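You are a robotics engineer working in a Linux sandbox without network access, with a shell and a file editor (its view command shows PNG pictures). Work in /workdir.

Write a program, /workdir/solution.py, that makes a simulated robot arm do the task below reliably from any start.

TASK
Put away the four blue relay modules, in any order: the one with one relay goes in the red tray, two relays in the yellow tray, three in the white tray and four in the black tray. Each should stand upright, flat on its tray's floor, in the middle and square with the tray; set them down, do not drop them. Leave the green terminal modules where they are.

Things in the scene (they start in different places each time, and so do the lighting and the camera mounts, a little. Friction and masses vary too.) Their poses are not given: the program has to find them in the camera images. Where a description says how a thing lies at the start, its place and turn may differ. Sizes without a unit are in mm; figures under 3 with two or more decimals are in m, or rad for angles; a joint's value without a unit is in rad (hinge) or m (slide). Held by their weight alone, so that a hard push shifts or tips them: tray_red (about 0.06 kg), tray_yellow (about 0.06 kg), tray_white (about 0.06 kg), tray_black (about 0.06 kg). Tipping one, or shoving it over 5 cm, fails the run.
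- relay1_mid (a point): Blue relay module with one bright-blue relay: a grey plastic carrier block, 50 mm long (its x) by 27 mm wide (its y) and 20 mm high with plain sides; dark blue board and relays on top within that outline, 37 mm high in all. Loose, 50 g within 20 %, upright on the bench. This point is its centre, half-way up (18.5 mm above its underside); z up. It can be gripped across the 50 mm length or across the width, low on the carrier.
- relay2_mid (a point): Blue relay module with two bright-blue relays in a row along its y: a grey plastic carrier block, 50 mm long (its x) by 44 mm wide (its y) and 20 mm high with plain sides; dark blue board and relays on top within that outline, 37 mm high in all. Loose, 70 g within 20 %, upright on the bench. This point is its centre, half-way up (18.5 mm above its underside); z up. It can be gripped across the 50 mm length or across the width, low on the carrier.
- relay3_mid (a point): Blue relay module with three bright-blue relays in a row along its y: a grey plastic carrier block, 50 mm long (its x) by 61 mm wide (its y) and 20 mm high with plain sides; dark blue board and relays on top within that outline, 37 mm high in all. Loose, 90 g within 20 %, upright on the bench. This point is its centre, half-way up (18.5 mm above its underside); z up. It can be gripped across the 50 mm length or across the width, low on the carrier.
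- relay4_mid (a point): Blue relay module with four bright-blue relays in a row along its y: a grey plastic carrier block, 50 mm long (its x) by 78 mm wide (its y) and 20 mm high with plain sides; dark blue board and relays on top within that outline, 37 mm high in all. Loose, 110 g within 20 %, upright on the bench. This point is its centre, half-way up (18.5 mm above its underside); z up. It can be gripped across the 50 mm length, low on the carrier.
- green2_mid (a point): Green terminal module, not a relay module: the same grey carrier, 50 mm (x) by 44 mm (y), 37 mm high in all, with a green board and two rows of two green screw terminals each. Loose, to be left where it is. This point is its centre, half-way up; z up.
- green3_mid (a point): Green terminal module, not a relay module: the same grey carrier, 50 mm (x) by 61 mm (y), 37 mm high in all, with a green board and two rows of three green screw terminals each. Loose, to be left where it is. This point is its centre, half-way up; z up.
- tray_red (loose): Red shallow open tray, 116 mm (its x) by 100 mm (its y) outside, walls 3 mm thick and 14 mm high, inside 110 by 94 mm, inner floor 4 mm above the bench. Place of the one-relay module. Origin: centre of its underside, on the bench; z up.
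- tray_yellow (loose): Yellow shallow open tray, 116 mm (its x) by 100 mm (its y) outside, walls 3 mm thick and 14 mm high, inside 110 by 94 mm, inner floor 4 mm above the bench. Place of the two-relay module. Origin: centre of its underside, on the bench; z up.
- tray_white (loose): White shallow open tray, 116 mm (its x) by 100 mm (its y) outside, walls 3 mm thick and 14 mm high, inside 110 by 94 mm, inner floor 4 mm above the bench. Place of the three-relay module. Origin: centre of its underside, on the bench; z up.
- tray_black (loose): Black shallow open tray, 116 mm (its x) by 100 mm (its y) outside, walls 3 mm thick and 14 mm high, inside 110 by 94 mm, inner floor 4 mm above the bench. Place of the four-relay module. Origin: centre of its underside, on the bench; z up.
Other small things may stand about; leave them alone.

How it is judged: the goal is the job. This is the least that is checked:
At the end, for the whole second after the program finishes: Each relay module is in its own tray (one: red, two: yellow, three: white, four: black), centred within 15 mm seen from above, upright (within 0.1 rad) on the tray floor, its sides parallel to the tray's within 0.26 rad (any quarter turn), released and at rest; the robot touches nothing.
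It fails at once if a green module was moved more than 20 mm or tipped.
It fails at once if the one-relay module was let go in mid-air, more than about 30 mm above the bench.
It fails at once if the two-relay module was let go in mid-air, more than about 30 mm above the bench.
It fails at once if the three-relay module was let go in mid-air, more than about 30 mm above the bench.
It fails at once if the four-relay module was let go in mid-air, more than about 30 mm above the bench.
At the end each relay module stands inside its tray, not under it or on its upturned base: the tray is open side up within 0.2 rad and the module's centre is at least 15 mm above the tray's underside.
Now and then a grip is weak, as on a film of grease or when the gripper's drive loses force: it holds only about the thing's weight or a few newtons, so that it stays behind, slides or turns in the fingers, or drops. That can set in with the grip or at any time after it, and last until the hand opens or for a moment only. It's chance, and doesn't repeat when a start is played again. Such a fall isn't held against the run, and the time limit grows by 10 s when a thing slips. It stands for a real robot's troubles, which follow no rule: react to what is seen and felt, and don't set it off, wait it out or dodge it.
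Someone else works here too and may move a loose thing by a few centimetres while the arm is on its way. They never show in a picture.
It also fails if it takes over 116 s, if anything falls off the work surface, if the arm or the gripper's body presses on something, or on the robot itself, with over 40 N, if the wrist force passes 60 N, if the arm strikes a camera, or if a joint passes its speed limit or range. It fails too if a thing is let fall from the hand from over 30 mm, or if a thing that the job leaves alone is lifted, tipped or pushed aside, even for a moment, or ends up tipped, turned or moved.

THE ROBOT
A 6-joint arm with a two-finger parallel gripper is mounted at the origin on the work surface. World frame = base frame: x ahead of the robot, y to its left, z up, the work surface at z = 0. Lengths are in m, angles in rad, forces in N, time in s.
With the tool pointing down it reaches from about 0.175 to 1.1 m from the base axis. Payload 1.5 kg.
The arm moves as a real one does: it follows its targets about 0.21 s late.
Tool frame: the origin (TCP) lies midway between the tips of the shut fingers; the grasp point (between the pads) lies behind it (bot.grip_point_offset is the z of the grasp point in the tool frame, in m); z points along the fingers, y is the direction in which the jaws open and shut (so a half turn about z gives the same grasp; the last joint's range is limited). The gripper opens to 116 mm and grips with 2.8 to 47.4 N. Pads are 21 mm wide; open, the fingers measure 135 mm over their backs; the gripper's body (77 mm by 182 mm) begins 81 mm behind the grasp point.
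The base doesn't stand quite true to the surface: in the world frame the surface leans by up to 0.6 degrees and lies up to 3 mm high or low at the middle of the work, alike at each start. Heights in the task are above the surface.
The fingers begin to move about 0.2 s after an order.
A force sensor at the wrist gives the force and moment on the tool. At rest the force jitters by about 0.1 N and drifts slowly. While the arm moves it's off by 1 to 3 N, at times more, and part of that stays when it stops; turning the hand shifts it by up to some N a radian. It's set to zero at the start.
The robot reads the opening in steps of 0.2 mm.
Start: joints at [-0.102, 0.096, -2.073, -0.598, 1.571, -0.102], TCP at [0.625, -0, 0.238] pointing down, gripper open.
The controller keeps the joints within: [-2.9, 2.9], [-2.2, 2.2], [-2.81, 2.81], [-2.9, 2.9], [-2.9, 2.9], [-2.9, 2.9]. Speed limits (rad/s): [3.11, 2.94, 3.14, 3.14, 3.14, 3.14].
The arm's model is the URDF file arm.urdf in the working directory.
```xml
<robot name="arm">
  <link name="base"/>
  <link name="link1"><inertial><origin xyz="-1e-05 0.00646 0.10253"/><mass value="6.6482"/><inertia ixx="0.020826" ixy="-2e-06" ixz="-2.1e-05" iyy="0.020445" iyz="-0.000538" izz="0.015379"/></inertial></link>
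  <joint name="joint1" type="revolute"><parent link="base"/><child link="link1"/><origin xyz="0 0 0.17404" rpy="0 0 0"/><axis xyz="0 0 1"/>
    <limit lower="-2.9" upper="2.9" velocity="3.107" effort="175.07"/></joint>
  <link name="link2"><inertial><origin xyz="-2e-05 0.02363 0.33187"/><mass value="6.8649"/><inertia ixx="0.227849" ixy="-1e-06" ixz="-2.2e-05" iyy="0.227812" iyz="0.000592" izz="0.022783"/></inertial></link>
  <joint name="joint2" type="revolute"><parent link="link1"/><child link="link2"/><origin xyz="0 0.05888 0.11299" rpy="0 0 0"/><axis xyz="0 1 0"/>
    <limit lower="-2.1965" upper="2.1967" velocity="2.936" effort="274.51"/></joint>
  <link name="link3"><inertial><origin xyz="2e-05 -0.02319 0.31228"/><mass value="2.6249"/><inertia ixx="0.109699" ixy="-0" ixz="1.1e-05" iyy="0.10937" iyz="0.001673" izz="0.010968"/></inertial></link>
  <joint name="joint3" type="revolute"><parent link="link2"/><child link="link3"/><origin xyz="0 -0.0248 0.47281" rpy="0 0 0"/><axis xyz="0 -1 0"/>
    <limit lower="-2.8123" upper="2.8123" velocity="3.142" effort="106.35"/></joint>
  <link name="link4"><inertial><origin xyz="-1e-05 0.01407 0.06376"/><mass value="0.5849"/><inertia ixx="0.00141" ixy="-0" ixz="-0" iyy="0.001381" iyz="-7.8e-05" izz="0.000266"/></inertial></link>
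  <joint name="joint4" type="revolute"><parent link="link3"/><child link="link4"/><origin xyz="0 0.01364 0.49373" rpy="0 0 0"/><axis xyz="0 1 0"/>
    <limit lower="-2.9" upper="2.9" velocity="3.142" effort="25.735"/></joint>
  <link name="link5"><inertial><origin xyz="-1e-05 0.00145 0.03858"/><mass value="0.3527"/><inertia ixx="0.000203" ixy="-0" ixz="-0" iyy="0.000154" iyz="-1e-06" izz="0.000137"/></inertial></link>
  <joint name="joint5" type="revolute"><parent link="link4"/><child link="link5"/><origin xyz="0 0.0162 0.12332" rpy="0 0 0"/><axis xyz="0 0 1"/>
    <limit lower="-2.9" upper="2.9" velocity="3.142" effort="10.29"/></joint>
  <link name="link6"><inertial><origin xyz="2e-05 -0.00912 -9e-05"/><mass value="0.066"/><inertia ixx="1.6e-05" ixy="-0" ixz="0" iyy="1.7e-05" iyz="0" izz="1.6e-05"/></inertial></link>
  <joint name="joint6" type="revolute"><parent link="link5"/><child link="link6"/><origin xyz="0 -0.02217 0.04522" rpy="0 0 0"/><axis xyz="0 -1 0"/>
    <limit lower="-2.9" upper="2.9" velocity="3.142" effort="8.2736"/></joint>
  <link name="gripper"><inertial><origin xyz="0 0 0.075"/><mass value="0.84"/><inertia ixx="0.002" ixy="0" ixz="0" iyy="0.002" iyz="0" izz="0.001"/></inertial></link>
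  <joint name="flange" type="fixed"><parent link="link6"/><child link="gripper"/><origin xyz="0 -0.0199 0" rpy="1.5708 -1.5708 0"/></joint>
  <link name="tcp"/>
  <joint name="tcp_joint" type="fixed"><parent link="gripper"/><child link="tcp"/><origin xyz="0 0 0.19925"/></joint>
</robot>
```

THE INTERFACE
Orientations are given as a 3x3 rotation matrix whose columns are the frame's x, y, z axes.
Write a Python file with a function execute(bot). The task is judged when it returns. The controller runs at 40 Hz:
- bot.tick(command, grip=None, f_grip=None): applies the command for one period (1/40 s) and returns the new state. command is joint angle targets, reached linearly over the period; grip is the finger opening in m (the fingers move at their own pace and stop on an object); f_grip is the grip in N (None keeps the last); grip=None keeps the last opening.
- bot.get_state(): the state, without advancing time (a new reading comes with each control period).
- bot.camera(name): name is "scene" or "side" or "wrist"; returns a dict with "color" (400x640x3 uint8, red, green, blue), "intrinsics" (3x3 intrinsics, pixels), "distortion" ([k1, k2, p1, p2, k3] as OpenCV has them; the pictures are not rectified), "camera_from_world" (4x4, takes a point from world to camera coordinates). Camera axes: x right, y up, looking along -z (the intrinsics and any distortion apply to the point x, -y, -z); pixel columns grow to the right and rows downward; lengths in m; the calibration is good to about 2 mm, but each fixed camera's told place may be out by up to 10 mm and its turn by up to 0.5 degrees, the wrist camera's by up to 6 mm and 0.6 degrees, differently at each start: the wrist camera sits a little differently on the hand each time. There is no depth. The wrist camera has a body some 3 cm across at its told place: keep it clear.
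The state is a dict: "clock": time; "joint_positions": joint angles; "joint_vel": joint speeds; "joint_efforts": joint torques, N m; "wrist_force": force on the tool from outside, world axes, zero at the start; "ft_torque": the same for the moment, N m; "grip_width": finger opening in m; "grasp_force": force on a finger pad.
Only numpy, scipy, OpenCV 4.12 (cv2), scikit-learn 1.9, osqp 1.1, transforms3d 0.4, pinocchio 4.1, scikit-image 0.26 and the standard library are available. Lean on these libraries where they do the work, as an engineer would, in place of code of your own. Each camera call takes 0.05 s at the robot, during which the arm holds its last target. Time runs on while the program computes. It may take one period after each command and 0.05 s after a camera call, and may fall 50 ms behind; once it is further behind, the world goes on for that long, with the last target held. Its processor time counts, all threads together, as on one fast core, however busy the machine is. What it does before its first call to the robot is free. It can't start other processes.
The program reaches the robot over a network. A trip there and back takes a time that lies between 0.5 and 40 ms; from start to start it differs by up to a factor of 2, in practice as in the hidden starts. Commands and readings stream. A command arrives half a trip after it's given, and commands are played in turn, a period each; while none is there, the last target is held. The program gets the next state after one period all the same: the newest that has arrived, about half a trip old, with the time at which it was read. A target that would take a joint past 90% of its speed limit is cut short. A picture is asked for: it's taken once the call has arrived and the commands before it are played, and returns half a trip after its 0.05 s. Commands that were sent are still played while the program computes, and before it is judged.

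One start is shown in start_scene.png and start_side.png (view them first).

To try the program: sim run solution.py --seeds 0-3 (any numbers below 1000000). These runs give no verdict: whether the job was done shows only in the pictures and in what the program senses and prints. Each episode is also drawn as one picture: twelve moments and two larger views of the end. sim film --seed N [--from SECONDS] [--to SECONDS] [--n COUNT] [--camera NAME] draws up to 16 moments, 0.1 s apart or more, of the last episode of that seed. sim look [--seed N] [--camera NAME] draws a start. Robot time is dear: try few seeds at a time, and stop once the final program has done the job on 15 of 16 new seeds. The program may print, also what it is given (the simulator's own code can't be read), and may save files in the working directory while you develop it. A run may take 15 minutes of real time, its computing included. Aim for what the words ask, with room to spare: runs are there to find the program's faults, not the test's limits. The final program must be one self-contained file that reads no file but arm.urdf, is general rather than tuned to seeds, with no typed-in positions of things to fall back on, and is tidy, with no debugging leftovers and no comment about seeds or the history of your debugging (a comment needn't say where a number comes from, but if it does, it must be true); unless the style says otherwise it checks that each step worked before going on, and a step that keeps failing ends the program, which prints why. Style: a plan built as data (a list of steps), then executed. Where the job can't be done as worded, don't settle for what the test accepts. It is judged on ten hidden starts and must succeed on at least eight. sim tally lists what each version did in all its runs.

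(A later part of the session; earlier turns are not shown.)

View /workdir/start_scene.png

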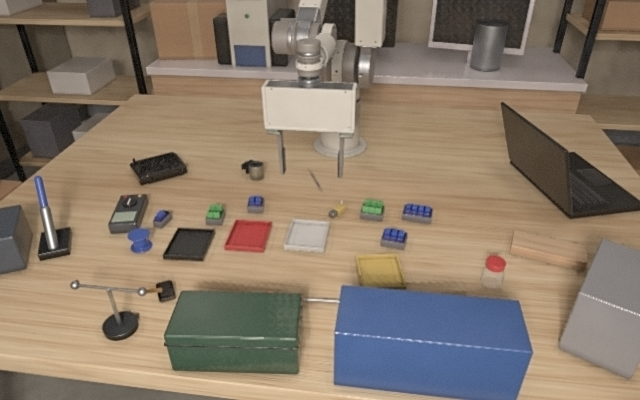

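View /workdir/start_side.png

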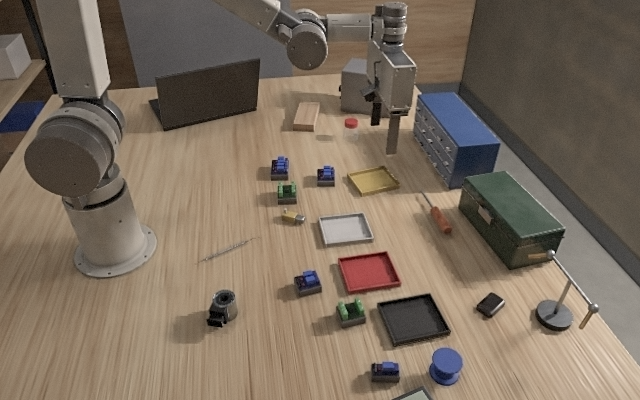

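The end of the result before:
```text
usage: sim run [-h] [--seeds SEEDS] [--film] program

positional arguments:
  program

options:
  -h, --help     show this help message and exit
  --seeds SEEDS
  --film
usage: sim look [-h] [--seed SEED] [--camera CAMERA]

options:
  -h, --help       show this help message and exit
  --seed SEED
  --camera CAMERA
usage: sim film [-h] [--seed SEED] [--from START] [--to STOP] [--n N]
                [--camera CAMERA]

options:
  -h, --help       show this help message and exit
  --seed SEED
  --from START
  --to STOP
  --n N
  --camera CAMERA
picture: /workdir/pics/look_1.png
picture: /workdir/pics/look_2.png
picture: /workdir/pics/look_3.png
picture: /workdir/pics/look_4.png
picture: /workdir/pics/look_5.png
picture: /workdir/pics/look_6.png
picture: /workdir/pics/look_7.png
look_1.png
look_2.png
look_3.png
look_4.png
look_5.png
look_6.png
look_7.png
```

```bash
cd /workdir; python -c "
import cv2,numpy as np
I=[cv2.imread(f'pics/look_{i}.png') for i in range(1,8)]
print([i.shape for i in I])
cv2.imwrite('m.png',np.vstack([np.hstack(I[0:2]),np.hstack(I[2:4]),np.hstack(I[4:6])]))"
```

View /workdir/m.png

View /workdir/pics/look_7.png

```text
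[(400, 640, 3), (400, 640, 3), (400, 640, 3), (400, 640, 3), (400, 640, 3), (400, 640, 3), (400, 640, 3)]
```

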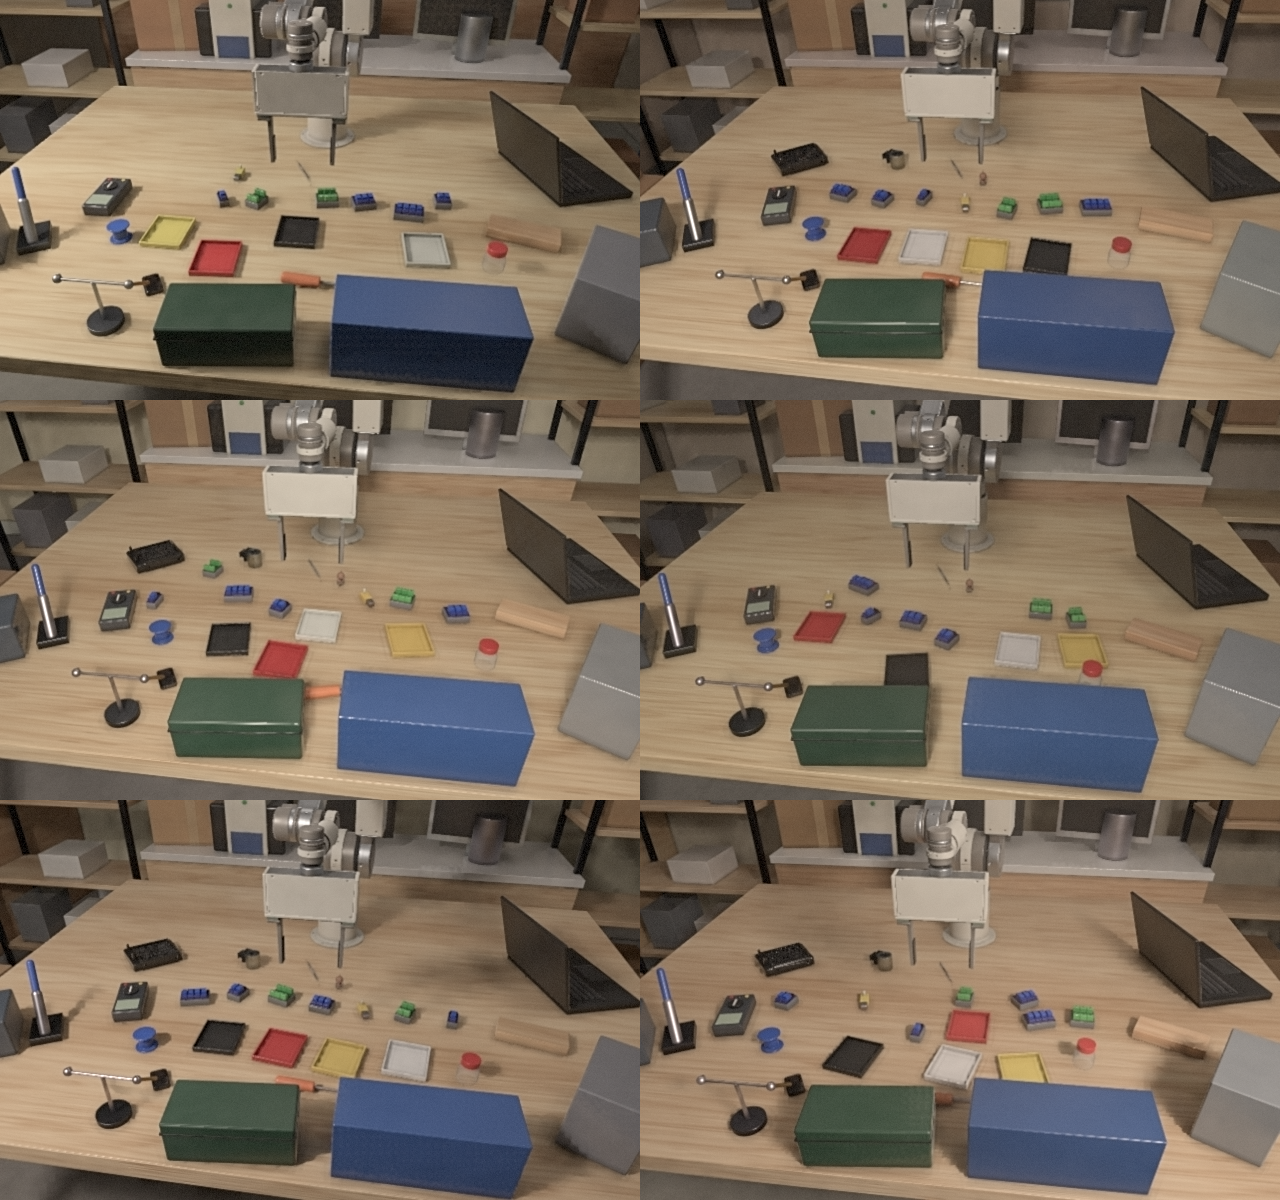

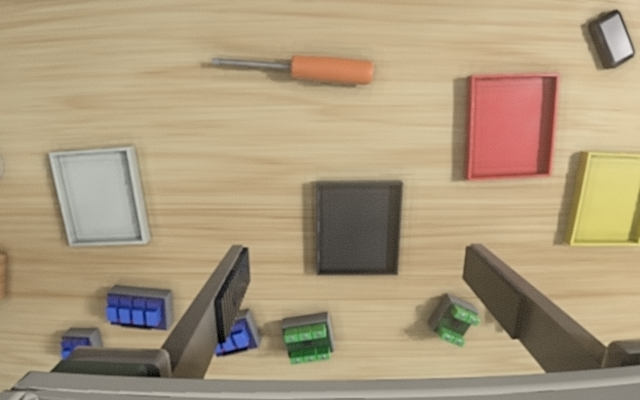

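```bash
cd /workdir; mkdir -p data; cat > probe.py <<'E'
import numpy as np, pinocchio as pin, pickle, time
np.set_printoptions(precision=4,suppress=True,linewidth=150)
M=pin.buildModelFromUrdf('arm.urdf');D=M.createData();F=M.getFrameId('tcp')
def fk(q):
    pin.framesForwardKinematics(M,D,np.asarray(q,float));return D.oMf[F].homogeneous.copy()
def execute(bot):
    s=bot.get_state();print(s, bot.grip_point_offset, [a for a in dir(bot) if a[0]!='_'])
    T=fk(s['joint_positions']);print(T)
    for n in ['scene','side','wrist']:
        c=bot.camera(n);print(n,c.keys(),c['intrinsics'],c['distortion'],np.linalg.inv(c['camera_from_world']),sep='\n')
    print(np.linalg.inv(T)@np.linalg.inv(c['camera_from_world']))
E
sim run probe.py --seeds 1
```

```text
seed 1: ran (1.51 s)
  peaks (forces smoothed over 0.04 s; joint_speed as a share of its limit): {'wrist_N': 0.02, 'joint_speed': 0.0}
  printed:
    {'clock': 0.0, 'joint_positions': array([-0.1025,  0.096 , -2.0738, -0.5975,  1.5708, -0.1025]), 'joint_vel': array([-0.0002,  0.0001, -0.0009, -0.0001,  0.001 ,  0.0008]), 'joint_efforts': array([  0.0623, -20.5351,  20.8164,  -2.3764,   0.0148,   0.0146]), 'wrist_force': array([0., 0., 0.]), 'ft_torque': array([0.0072, 0.0048, 0.0027]), 'grasp_force': 0.0, 'grip_width': 0.116025} -0.0115 ['IKError', 'camera', 'get_state', 'grip_point_offset', 'tick']
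    [[ 1.     -0.     -0.0016  0.6245]
     [-0.     -1.      0.0002  0.    ]
     [-0.0016 -0.0002 -1.      0.2377]
     [ 0.      0.      0.      1.    ]]
    scene
    dict_keys(['color', 'intrinsics', 'distortion', 'camera_from_world'])
    [[490.6528   0.     318.0752]
     [  0.     490.6528 209.0432]
     [  0.       0.       1.    ]]
    [-0.0161  0.      0.      0.      0.    ]
    [[-0.1041 -0.5537  0.8262  1.5364]
     [ 0.9945 -0.064   0.0824  0.1235]
     [ 0.0073  0.8302  0.5574  0.7248]
     [ 0.      0.      0.      1.    ]]
    side
    dict_keys(['color', 'intrinsics', 'distortion', 'camera_from_world'])
    [[468.686    0.     323.2931]
     [  0.     468.686  203.2865]
     [  0.       0.       1.    ]]
    [-0.0456  0.      0.      0.      0.    ]
    [[ 0.9721  0.163  -0.1686  0.325 ]
     [-0.2332  0.5951 -0.7691 -0.8731]
     [-0.0251  0.787   0.6165  0.7488]
     [ 0.      0.      0.      1.    ]]
    wrist
    dict_keys(['color', 'intrinsics', 'distortion', 'camera_from_world'])
    [[359.1323   0.     320.5651]
     [  0.     359.1323 204.3728]
     [  0.       0.       1.    ]]
    [-0.0778  0.      0.      0.      0.    ]
    [[ 0.0011  0.9649  0.2624  0.7025]
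     [-1.      0.0012 -0.0001  0.023 ]
     [-0.0004 -0.2624  0.9649  0.4162]
     [ 0.      0.      0.      1.    ]]
    [[ 0.0011  0.9654  0.2609  0.0777]
     [ 1.     -0.0011 -0.     -0.023 ]
     [ 0.0003  0.2609 -0.9654 -0.1787]
     [ 0.      0.      0.      1.    ]]
1 run
```

```bash
cd /workdir; cat > probe.py <<'E'
import numpy as np, pinocchio as pin, pickle, time, glob
from scipy.spatial.transform import Rotation as Rot
np.set_printoptions(precision=4,suppress=True,linewidth=150)
M=pin.buildModelFromUrdf('arm.urdf');D=M.createData();F=M.getFrameId('tcp')
def fk(q):
    pin.framesForwardKinematics(M,D,np.asarray(q,float));return D.oMf[F].homogeneous.copy()
def ik(p,R,q):
    q=q.copy()
    for i in range(60):
        T=fk(q);e=np.r_[p-T[:3,3],pin.log3(R@T[:3,:3].T)]
        if abs(e).max()<1e-6:break
        J=pin.computeFrameJacobian(M,D,q,F,pin.LOCAL_WORLD_ALIGNED)
        d=np.linalg.solve(J.T@J+1e-6*np.eye(6),J.T@e);q+=d*min(1,0.3/abs(d).max())
    return q
def R_(yaw,tilt=0): return Rot.from_euler('ZY',[yaw,tilt]).as_matrix()@np.diag([1,-1,-1.])
def execute(bot):
    s=bot.get_state();q=s['joint_positions'].copy();out=[]
    def snap(n,tag):
        c=bot.camera(n);c['state']=bot.get_state();c['tag']=tag;c['T']=fk(c['state']['joint_positions']);out.append(c)
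    snap('scene','scene');snap('side','side');snap('wrist','start')
    poses=[(.55,0,.36,0,-.1,.116),(.55,.22,.36,0,-.1,.116),(.55,-.22,.36,0,-.1,.116),(.45,-.25,.13,0,0,.116),(.45,-.05,.13,1.57,0,.07),(.45,.2,.10,1.57,0,.07),(.6,.2,.12,0,0,.05),(.6,-.15,.12,0,0,0.)]
    for x,y,z,yaw,t,g in poses:
        q1=ik(np.array([x,y,z]),R_(yaw,t),q);n=int(40*max(1.2,abs(q1-q).max()/1.0))
        for i in range(1,n+1):
            u=i/n;s=bot.tick(q+(q1-q)*(10*u**3-15*u**4+6*u**5),g)
        q=q1;L=[]
        for i in range(24):
            s=bot.tick(q);L.append(np.linalg.norm(fk(s['joint_positions'])[:3,3]-[x,y,z])*1e3)
        print(np.round(L[::3],1),fk(s['joint_positions'])[:3,3]-[x,y,z],s['wrist_force'],s['grip_width'])
        snap('wrist',str((x,y,z,yaw,g)))
    pickle.dump(out,open('data/p%d.pkl'%len(glob.glob('data/p*.pkl')),'wb'))
E
sim run probe.py --seeds 1; sim run probe.py --seeds 3; python -c "
import pickle,cv2,numpy as np
for k in (0,1):
  o=pickle.load(open(f'data/p{k}.pkl','rb'));I=[c['color'][...,::-1] for c in o[3:]]
  cv2.imwrite(f'm{k}.png',np.vstack([np.hstack(I[i:i+2]) for i in range(0,8,2)]))
  for c in o[2:]: print(np.round((np.linalg.inv(c['T'])@np.linalg.inv(c['camera_from_world']))[:3].ravel(),4))
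"
```

View /workdir/m0.png

View /workdir/m1.png

```text
seed 1: ran (16.77 s)
  peaks (forces smoothed over 0.04 s; joint_speed as a share of its limit): {'wrist_N': 1.53, 'joint_speed': 0.57}
  printed:
    [6.3 3.4 1.8 1.1 0.9 0.8 0.6 0.4] [ 0.0002 -0.     -0.0002] [-0.062   0.1171  0.2011] 0.116025
    [13.3  7.3  4.1  2.6  1.8  1.4  1.1  0.8] [-0.0001 -0.0006 -0.0002] [-0.2657  0.2853 -0.2978] 0.116025
    [23.9 11.9  6.2  3.9  3.   2.4  1.9  1.5] [ 0.0007  0.0009 -0.0007] [-0.3588  0.3771  0.2255] 0.116025
    [13.4  7.1  4.3  3.2  2.6  2.   1.4  0.9] [ 0.0004 -0.0001  0.0005] [-0.0857  0.119  -0.0353] 0.116025
    [12.3  7.6  5.3  3.9  2.7  1.8  1.2  0.7] [-0.0001 -0.0005 -0.0002] [ 0.6301  4.6304 -0.0987] 0.07005700000000001
    [13.4  7.1  4.   2.3  1.6  1.3  1.1  0.8] [ 0.     -0.0007 -0.    ] [ 0.8733  4.8053 -0.1258] 0.07005700000000001
    [6.4 5.3 4.4 3.2 2.2 1.3 0.7 0.3] [0.0001 0.0001 0.0002] [0.1401 0.3096 0.2129] 0.049946000000000004
    [16.3  7.5  3.7  2.2  1.8  1.6  1.4  1.1] [ 0.0003  0.0008 -0.    ] [ 0.3592 -0.1805  0.0522] 0.000442
seed 1 drawn, picture: /workdir/pics/film_2_1.png
1 run
seed 3: ran (16.77 s)
  peaks (forces smoothed over 0.04 s; joint_speed as a share of its limit): {'wrist_N': 1.53, 'joint_speed': 0.57}; upsets: ['relay1 was moved 25 mm at 6.7 s']
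  printed:
    [6.3 3.4 1.8 1.1 0.9 0.8 0.6 0.4] [ 0.0002 -0.     -0.0002] [-0.0769 -0.1455 -0.1248] 0.116025
    [13.3  7.3  4.1  2.6  1.8  1.4  1.1  0.8] [-0.0001 -0.0006 -0.0002] [-0.2909 -0.0771 -0.328 ] 0.116025
    [23.9 11.9  6.2  3.9  3.   2.4  1.9  1.5] [ 0.0007  0.0009 -0.0007] [0.1379 0.1999 0.0335] 0.116025
    [13.4  7.2  4.3  3.2  2.7  2.   1.4  0.9] [ 0.0004 -0.0001  0.0005] [ 0.0125 -0.2164 -0.2749] 0.116025
    [12.4  7.6  5.3  3.9  2.7  1.8  1.2  0.7] [-0.0001 -0.0005 -0.0002] [-1.5886 -0.4245 -0.1384] 0.07005700000000001
    [13.4  7.1  3.9  2.3  1.6  1.3  1.1  0.9] [ 0.     -0.0007 -0.    ] [-1.4772 -0.1811 -0.2996] 0.07005700000000001
    [6.3 5.3 4.4 3.3 2.1 1.3 0.7 0.4] [0.0001 0.0001 0.0002] [ 0.0303 -0.0876 -0.5854] 0.049946000000000004
    [16.3  7.5  3.7  2.2  1.8  1.6  1.4  1.1] [0.0003 0.0008 0.    ] [ 0.0849  0.1324 -0.411 ] 0.000442
seed 3 drawn, picture: /workdir/pics/film_3_3.png
1 run
[ 1.100e-03  9.654e-01  2.609e-01  7.770e-02  1.000e+00 -1.100e-03
 -0.000e+00 -2.300e-02  3.000e-04  2.609e-01 -9.654e-01 -1.787e-01]
[ 1.100e-03  9.653e-01  2.610e-01  7.780e-02  1.000e+00 -1.100e-03
 -0.000e+00 -2.300e-02  3.000e-04  2.610e-01 -9.653e-01 -1.786e-01]
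[ 9.000e-04  9.653e-01  2.610e-01  7.770e-02  1.000e+00 -9.000e-04
 -0.000e+00 -2.290e-02  2.000e-04  2.610e-01 -9.653e-01 -1.786e-01]
[ 1.400e-03  9.654e-01  2.608e-01  7.780e-02  1.000e+00 -1.400e-03
 -2.000e-04 -2.330e-02  2.000e-04  2.608e-01 -9.654e-01 -1.787e-01]
[ 1.200e-03  9.654e-01  2.607e-01  7.780e-02  1.000e+00 -1.200e-03
 -1.000e-04 -2.300e-02  2.000e-04  2.607e-01 -9.654e-01 -1.788e-01]
[ 7.000e-04  9.654e-01  2.609e-01  7.760e-02  1.000e+00 -8.000e-04
  2.000e-04 -2.300e-02  4.000e-04  2.609e-01 -9.654e-01 -1.786e-01]
[ 9.000e-04  9.654e-01  2.609e-01  7.760e-02  1.000e+00 -9.000e-04
  0.000e+00 -2.300e-02  3.000e-04  2.609e-01 -9.654e-01 -1.787e-01]
[ 1.300e-03  9.654e-01  2.608e-01  7.770e-02  1.000e+00 -1.300e-03
 -0.000e+00 -2.310e-02  3.000e-04  2.608e-01 -9.654e-01 -1.787e-01]
[ 1.300e-03  9.653e-01  2.610e-01  7.780e-02  1.000e+00 -1.400e-03
 -1.000e-04 -2.320e-02  3.000e-04  2.610e-01 -9.653e-01 -1.787e-01]
[ 1.100e-03  9.654e-01  2.609e-01  7.770e-02  1.000e+00 -1.100e-03
 -0.000e+00 -2.300e-02  3.000e-04  2.609e-01 -9.654e-01 -1.787e-01]
[ 1.100e-03  9.653e-01  2.610e-01  7.780e-02  1.000e+00 -1.100e-03
 -0.000e+00 -2.300e-02  3.000e-04  2.610e-01 -9.653e-01 -1.786e-01]
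[ 9.000e-04  9.653e-01  2.610e-01  7.770e-02  1.000e+00 -1.000e-03
 -0.000e+00 -2.290e-02  2.000e-04  2.610e-01 -9.653e-01 -1.786e-01]
[ 1.500e-03  9.654e-01  2.608e-01  7.780e-02  1.000e+00 -1.500e-03
 -2.000e-04 -2.330e-02  2.000e-04  2.608e-01 -9.654e-01 -1.787e-01]
[ 1.200e-03  9.654e-01  2.608e-01  7.780e-02  1.000e+00 -1.200e-03
 -1.000e-04 -2.300e-02  2.000e-04  2.608e-01 -9.654e-01 -1.788e-01]
[ 7.000e-04  9.654e-01  2.609e-01  7.760e-02  1.000e+00 -7.000e-04
  2.000e-04 -2.300e-02  4.000e-04  2.609e-01 -9.654e-01 -1.786e-01]
[ 9.000e-04  9.654e-01  2.609e-01  7.760e-02  1.000e+00 -9.000e-04
  0.000e+00 -2.300e-02  3.000e-04  2.609e-01 -9.654e-01 -1.787e-01]
[ 1.300e-03  9.654e-01  2.607e-01  7.770e-02  1.000e+00 -1.400e-03
 -0.000e+00 -2.310e-02  3.000e-04  2.607e-01 -9.654e-01 -1.787e-01]
[ 1.400e-03  9.653e-01  2.610e-01  7.780e-02  1.000e+00 -1.400e-03
 -1.000e-04 -2.320e-02  3.000e-04  2.610e-01 -9.653e-01 -1.787e-01]
```

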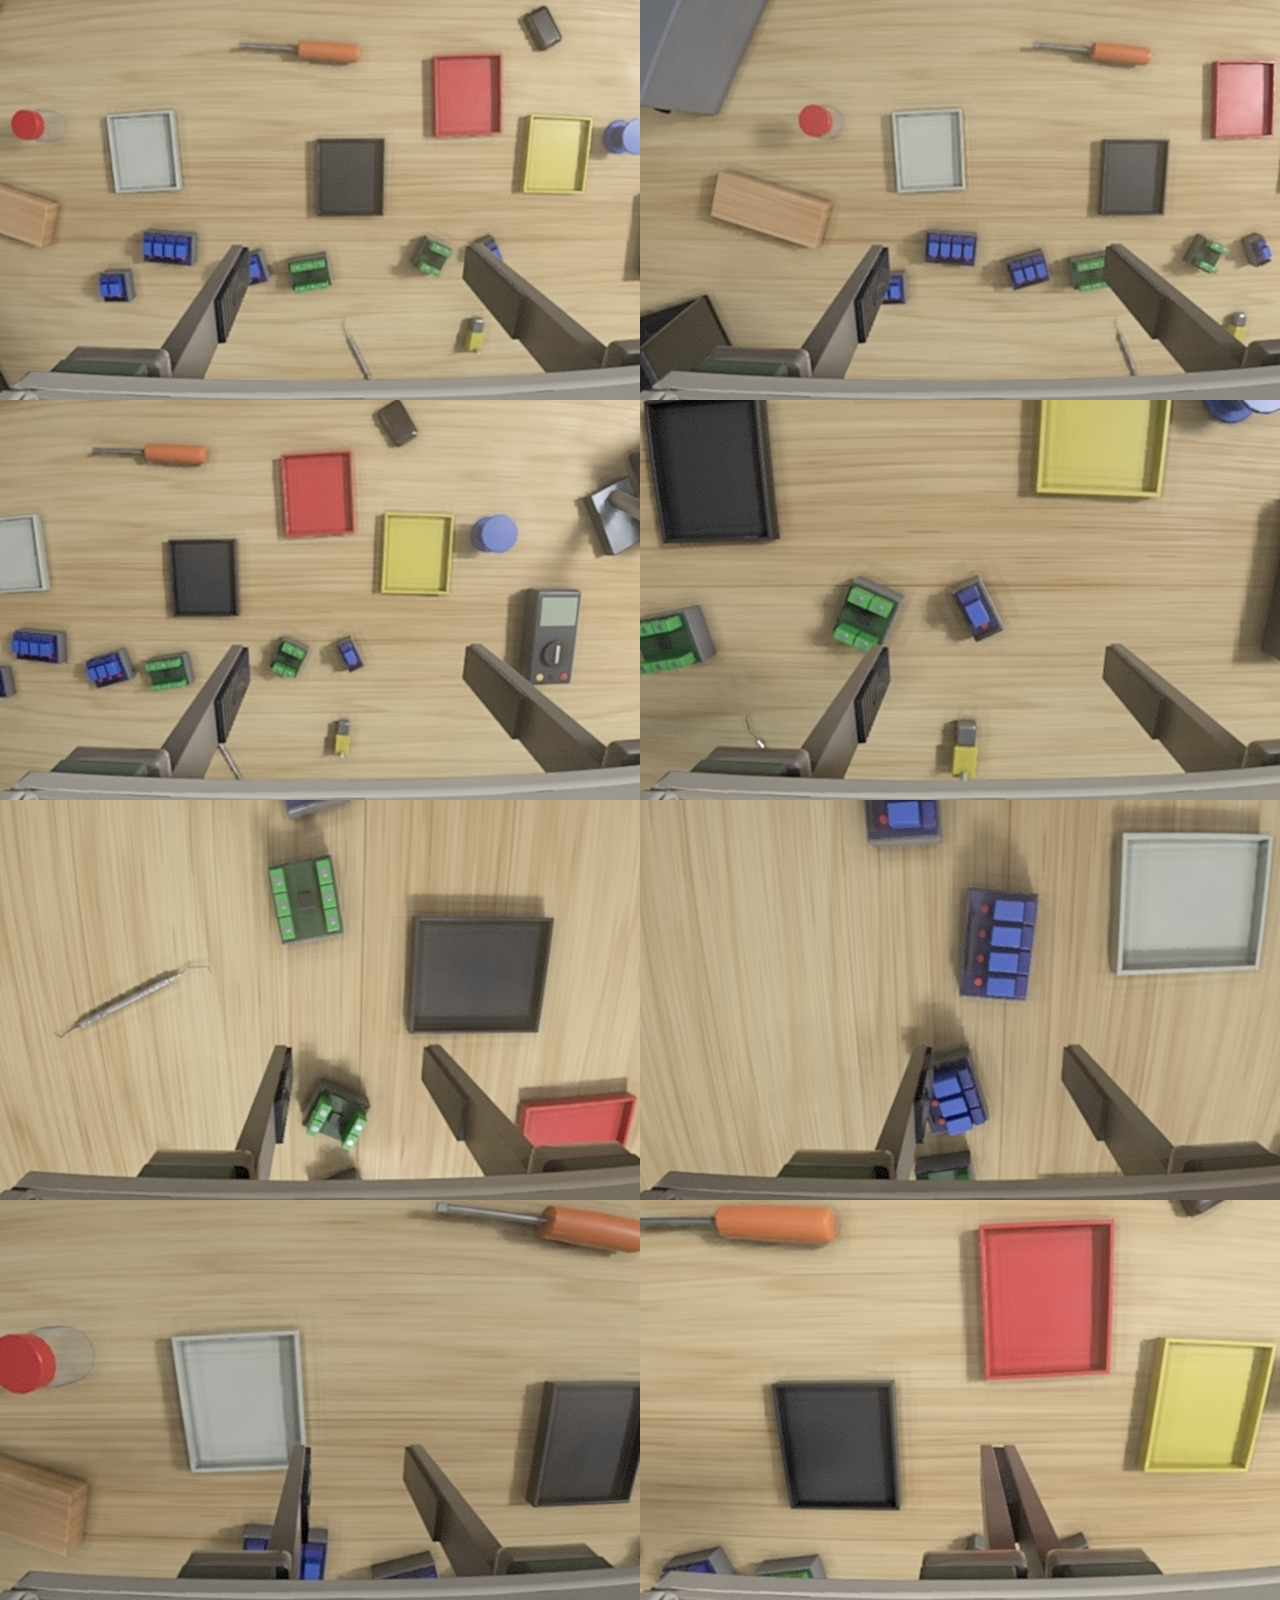

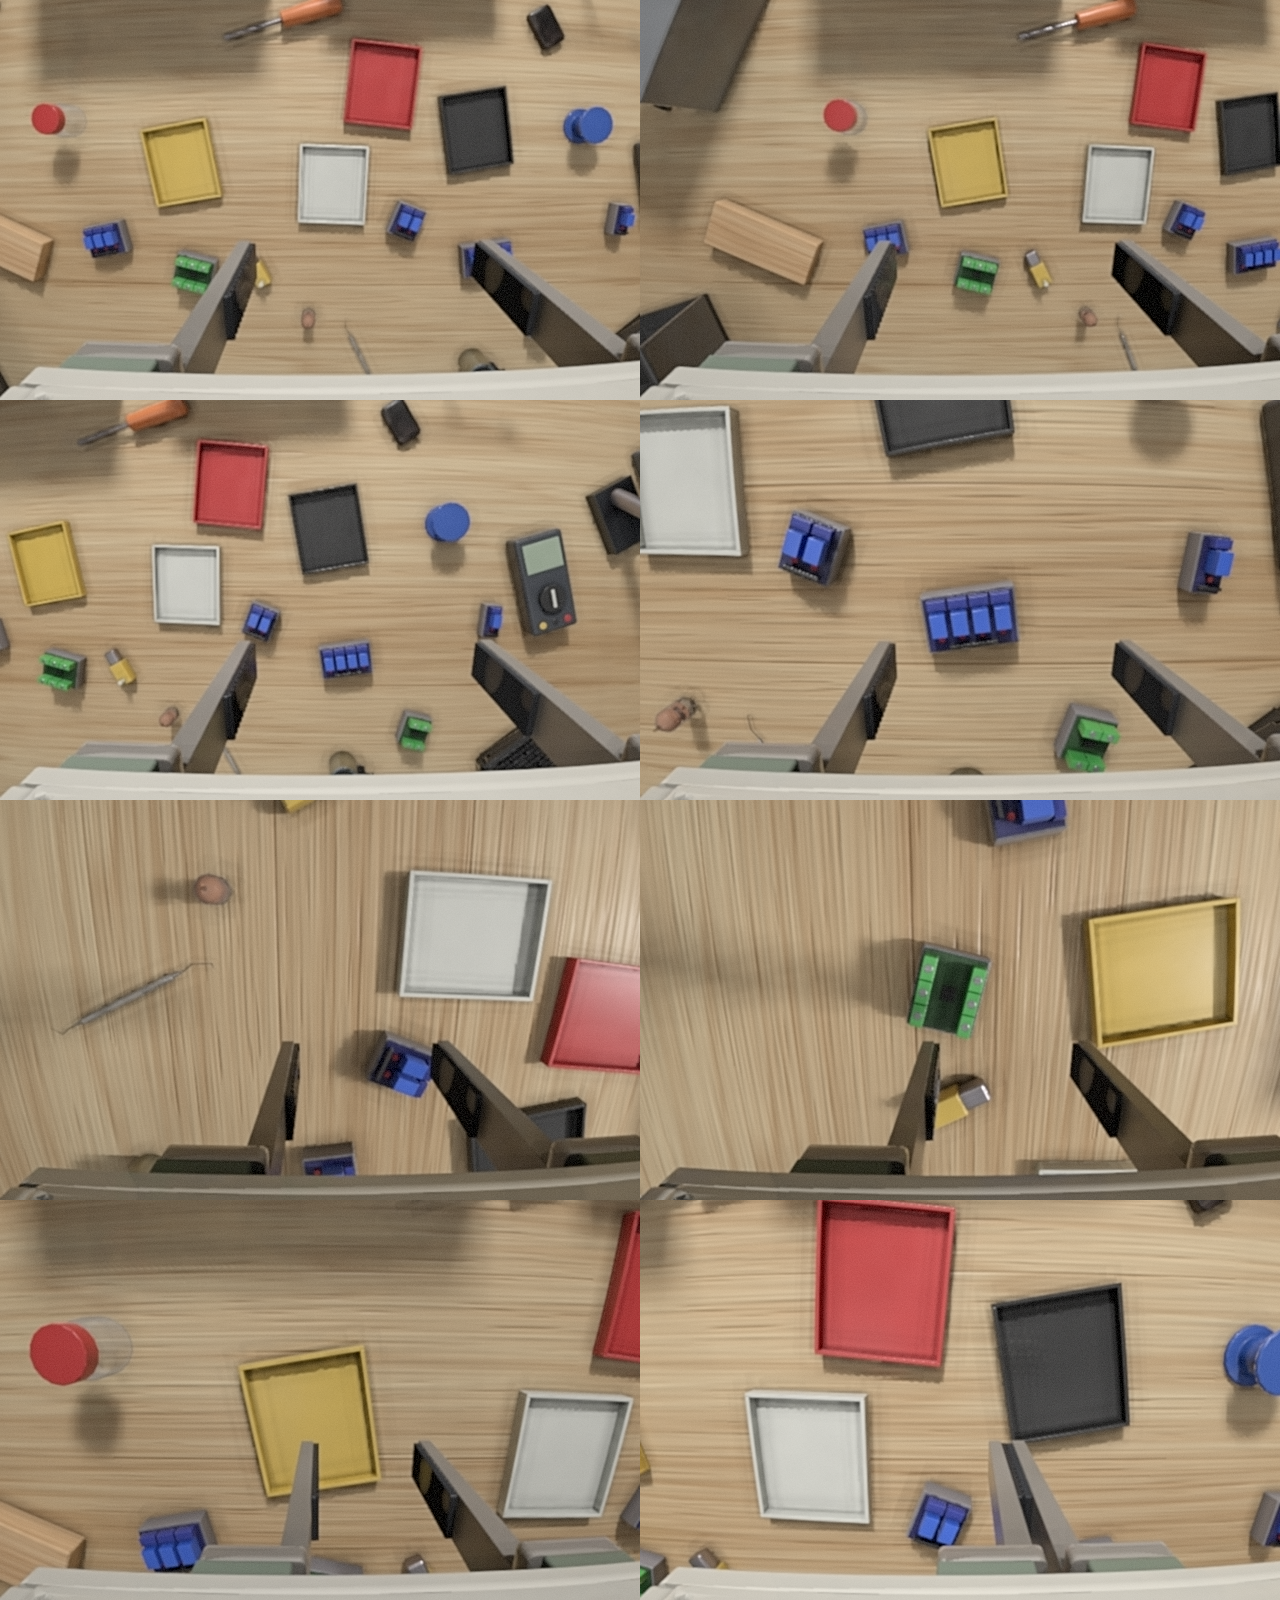

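```bash
cd /workdir; python -c "
import pickle,cv2,numpy as np
a=pickle.load(open('data/p0.pkl','rb'));b=pickle.load(open('data/p1.pkl','rb'))
def cr(c,x,y,r=70): return cv2.resize(c['color'][y-r:y+r,x-r:x+r,::-1],(560,560),interpolation=cv2.INTER_CUBIC)
I=[cr(a[8],358,145),cr(a[6],337,208),cr(b[6],330,218),cr(b[6],175,148),cr(b[6],568,165),cr(b[5],490,220,35)]
cv2.imwrite('m.png',np.vstack([np.hstack(I[:3]),np.hstack(I[3:])]))
for o in (a,b):
  print(o[2]['intrinsics'],o[2]['distortion'])
"
```

View /workdir/m.png

```text
[[359.13227854   0.         320.56508067]
 [  0.         359.13227854 204.3727548 ]
 [  0.           0.           1.        ]] [-0.0777735  0.         0.         0.         0.       ]
[[359.13227854   0.         320.56508067]
 [  0.         359.13227854 204.3727548 ]
 [  0.           0.           1.        ]] [-0.0777735  0.         0.         0.         0.       ]
```

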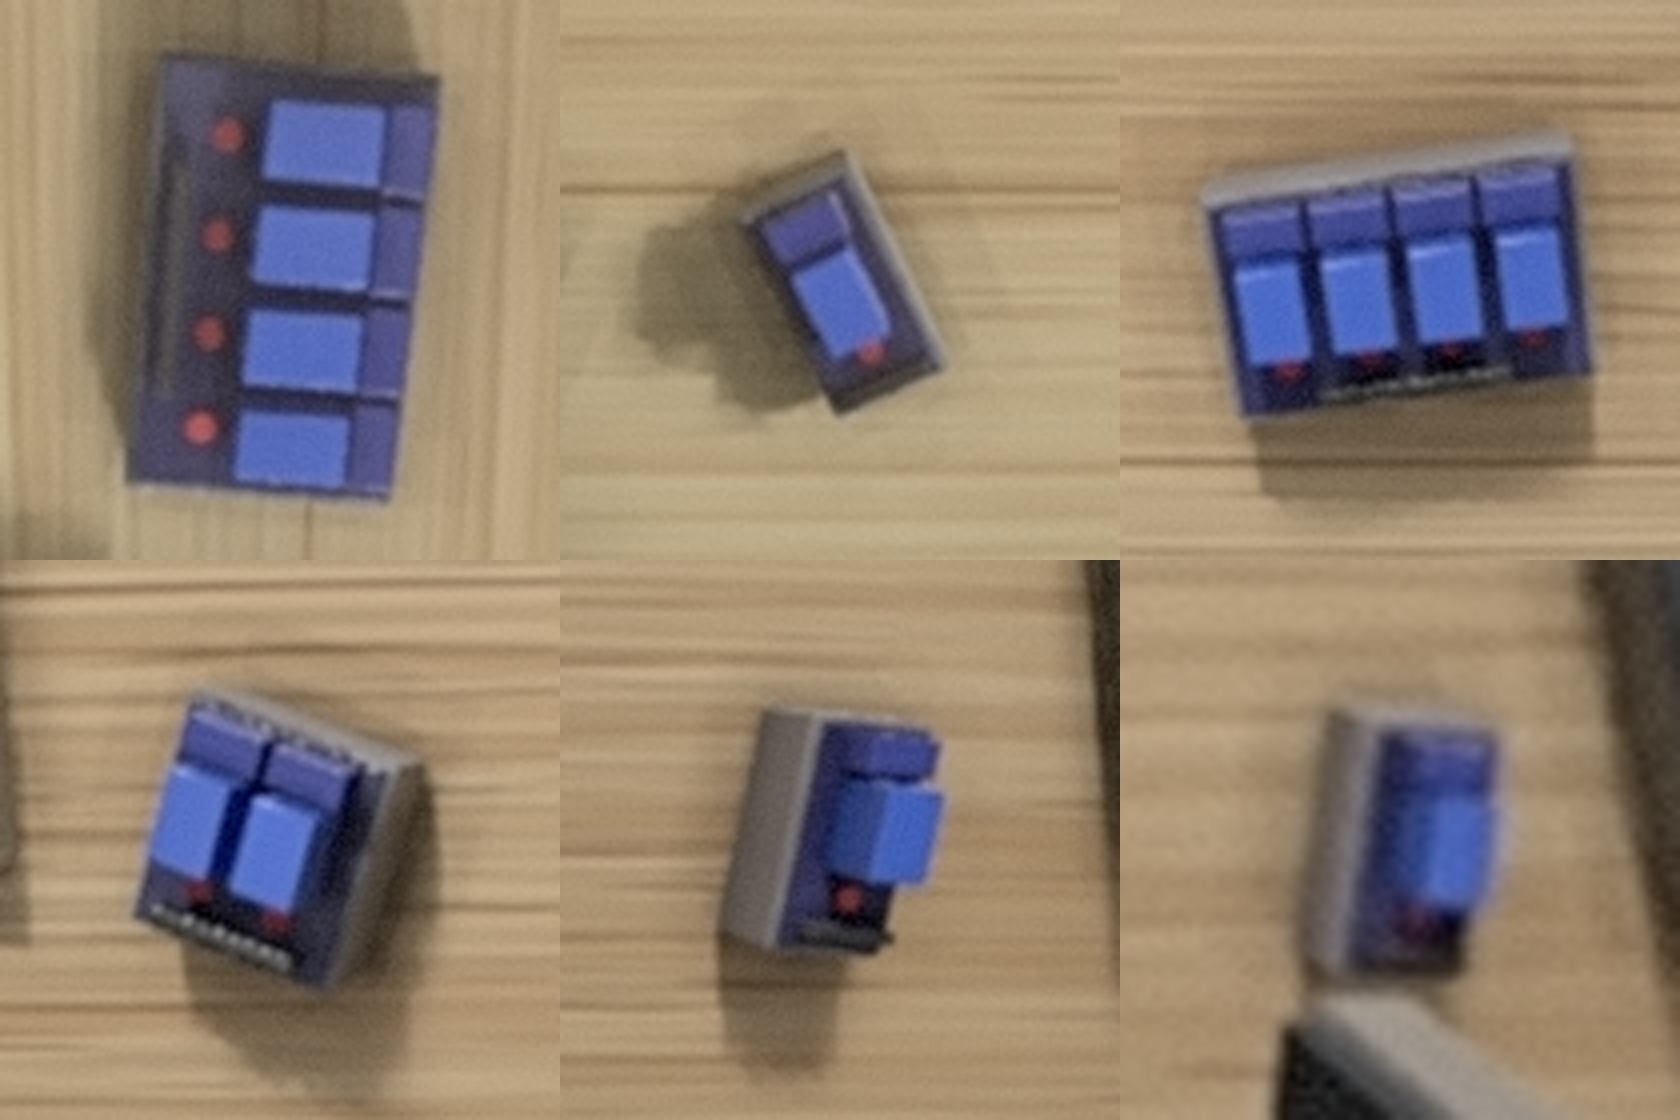

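```bash
cd /workdir; cat > t1.py <<'E'
import pickle,cv2,numpy as np,time,itertools
from scipy.optimize import least_squares
from scipy.spatial.transform import Rotation as Rot
np.set_printoptions(precision=2,suppress=True,linewidth=150)
cv2.setNumThreads(1)
for k in (0,1):
  o=pickle.load(open(f'data/p{k}.pkl','rb'))[2:]
  K=o[0]['intrinsics'];dist=np.array(o[0]['distortion'])
  vis=[]
  for c in o[1:9]:
    f=np.log(cv2.GaussianBlur(c['color'].astype(np.float32),(0,0),.8)+8)
    vis.append(np.clip(np.dstack([(f[...,0]-f[...,2])*250+60,(f[...,0]-f[...,1])*400+100,f[...,1]*100-300]),0,255).astype(np.uint8))
    if len(vis)==1:print(np.median(f[...,0]-f[...,2]),np.median(f[...,0]-f[...,1]))
  cv2.imwrite(f'm{k}.png',np.vstack([np.hstack([v[...,j] for j in range(3)]) for v in (vis[0],vis[2],vis[4],vis[7])]))
  sift=cv2.SIFT_create(contrastThreshold=0.008,edgeThreshold=20)
  F=[];t=time.time()
  for c in o:
    g=cv2.cvtColor(c['color'],cv2.COLOR_RGB2GRAY)
    f=np.log(cv2.GaussianBlur(c['color'].astype(np.float32),(0,0),1.2)+8);a=f[...,0]-f[...,2]
    m=cv2.erode((abs(a-np.median(a))<.15).astype(np.uint8),np.ones((11,11)))
    kp,de=sift.detectAndCompute(g,m);p=cv2.undistortPoints(np.float32([q.pt for q in kp])[:,None],K,dist)[:,0]
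    F.append((np.c_[p[:,0],-p[:,1],-np.ones(len(p))],de,np.linalg.inv(c['camera_from_world'])))
  print(time.time()-t,[len(f[0]) for f in F])
  def ground(r,T,x):
    R=T[:3,:3]@Rot.from_rotvec(x[3:6]).as_matrix();c=T[:3,3]+T[:3,:3]@x[:3];d=r@R.T
    n=np.array([-x[7],-x[8],1]);s=(x[6]-.5*x[7]-c@n)/(d@n);return c+d*s[:,None]
  P=[]
  for i,j in itertools.combinations(range(len(o)),2):
    a,b=ground(F[i][0],F[i][2],np.zeros(9)),ground(F[j][0],F[j][2],np.zeros(9))
    gate=(np.linalg.norm(a[:,None]-b[None],axis=2)<.03).astype(np.uint8)
    ms=[m[0] for m in cv2.BFMatcher().knnMatch(F[i][1],F[j][1],2,gate) if len(m)==2 and m[0].distance<.6*m[1].distance and m[0].distance<250]
    print((i,j,len(ms)),end='')
    if ms:P.append((i,j,[m.queryIdx for m in ms],[m.trainIdx for m in ms]))
  print()
  for sub in (range(9),range(6),(0,1,2,3,5),(4,5,6,7,8)):
    def res(x):return np.concatenate([((ground(F[i][0][a],F[i][2],x)-ground(F[j][0][b],F[j][2],x))[:,:2]/1e-3).ravel() for i,j,a,b in P if i in sub and j in sub]+[x/np.array([4,4,4,7,7,7,4,8,8])*1e3])
    r=least_squares(res,np.zeros(9),loss='cauchy',x_scale=1e-3);print(r.x*1e3,np.median(abs(r.fun)),len(r.fun),np.sqrt(np.diag(np.linalg.inv(r.jac.T@r.jac)))*1e3)
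E
python t1.py
```

View /workdir/m1.png

```text
0.31392598 0.094872
1.1609795093536377 [1824, 2083, 2068, 2021, 2468, 2924, 2759, 1835, 1728]
(0, 1, 307)(0, 2, 189)(0, 3, 166)(0, 4, 26)(0, 5, 56)(0, 6, 28)(0, 7, 66)(0, 8, 88)(1, 2, 233)(1, 3, 248)(1, 4, 50)(1, 5, 68)(1, 6, 28)(1, 7, 54)(1, 8, 85)(2, 3, 123)(2, 4, 19)(2, 5, 34)(2, 6, 41)(2, 7, 68)(2, 8, 49)(3, 4, 74)(3, 5, 38)(3, 6, 23)(3, 7, 25)(3, 8, 75)(4, 5, 36)(4, 6, 1)(4, 7, 12)(4, 8, 76)(5, 6, 63)(5, 7, 46)(5, 8, 46)(6, 7, 41)(6, 8, 24)(7, 8, 61)
[ 3.79  3.48  0.91  0.12 -1.27 -2.53  3.24 -1.38 -3.25] 1.136095554755412 5343 [0.15 0.32 0.75 0.37 0.28 0.12 0.73 0.76 0.46]
[ 3.64  3.37  1.13  0.38 -1.44 -2.49  3.45 -2.89 -2.88] 1.0702882710929007 3343 [0.2  0.52 1.07 0.68 0.37 0.16 1.01 1.16 0.77]
[ 3.87  0.89  3.83  4.11 -1.8  -2.41  6.47  1.04 -3.24] 1.001503862044062 2933 [0.25 0.79 1.38 1.1  0.44 0.17 1.31 1.55 0.84]
[ 3.22  3.19 -0.39  3.79 -3.02 -2.7   0.88  4.56 -4.3 ] 2.230269365994242 821 [0.43 0.85 2.9  0.94 0.98 0.28 3.   1.68 0.82]
0.34469914 0.12914228
1.3944132328033447 [2770, 2896, 2599, 2672, 4159, 4865, 5221, 3449, 3575]
(0, 1, 365)(0, 2, 184)(0, 3, 238)(0, 4, 36)(0, 5, 50)(0, 6, 36)(0, 7, 79)(0, 8, 125)(1, 2, 332)(1, 3, 319)(1, 4, 45)(1, 5, 43)(1, 6, 18)(1, 7, 85)(1, 8, 84)(2, 3, 173)(2, 4, 13)(2, 5, 37)(2, 6, 32)(2, 7, 93)(2, 8, 25)(3, 4, 53)(3, 5, 26)(3, 6, 11)(3, 7, 28)(3, 8, 107)(4, 5, 103)(4, 6, 13)(4, 7, 9)(4, 8, 120)(5, 6, 115)(5, 7, 35)(5, 8, 54)(6, 7, 58)(6, 8, 15)(7, 8, 87)
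[-1.2   1.3  -2.5  -0.26 -3.6  -0.36  2.32 -1.86 -2.01] 1.0680253983257337 6501 [0.14 0.27 0.64 0.33 0.26 0.11 0.62 0.7  0.36]
[-1.43  1.83 -4.6  -1.04 -3.83 -0.43  0.69 -0.93 -2.14] 1.0071532198890065 4043 [0.19 0.42 0.92 0.59 0.37 0.13 0.85 0.99 0.61]
[-0.84 -0.07 -2.43  2.16 -3.79 -0.39  3.13  2.76 -2.43] 0.9211296975172589 3543 [0.25 0.79 1.33 1.14 0.4  0.14 1.25 1.58 0.65]
[-1.13  0.41 -1.62  3.07 -3.18  0.2   2.34  0.31 -2.47] 1.842685297317903 1227 [0.3  1.09 3.86 1.05 0.78 0.27 3.99 1.34 0.6 ]
```

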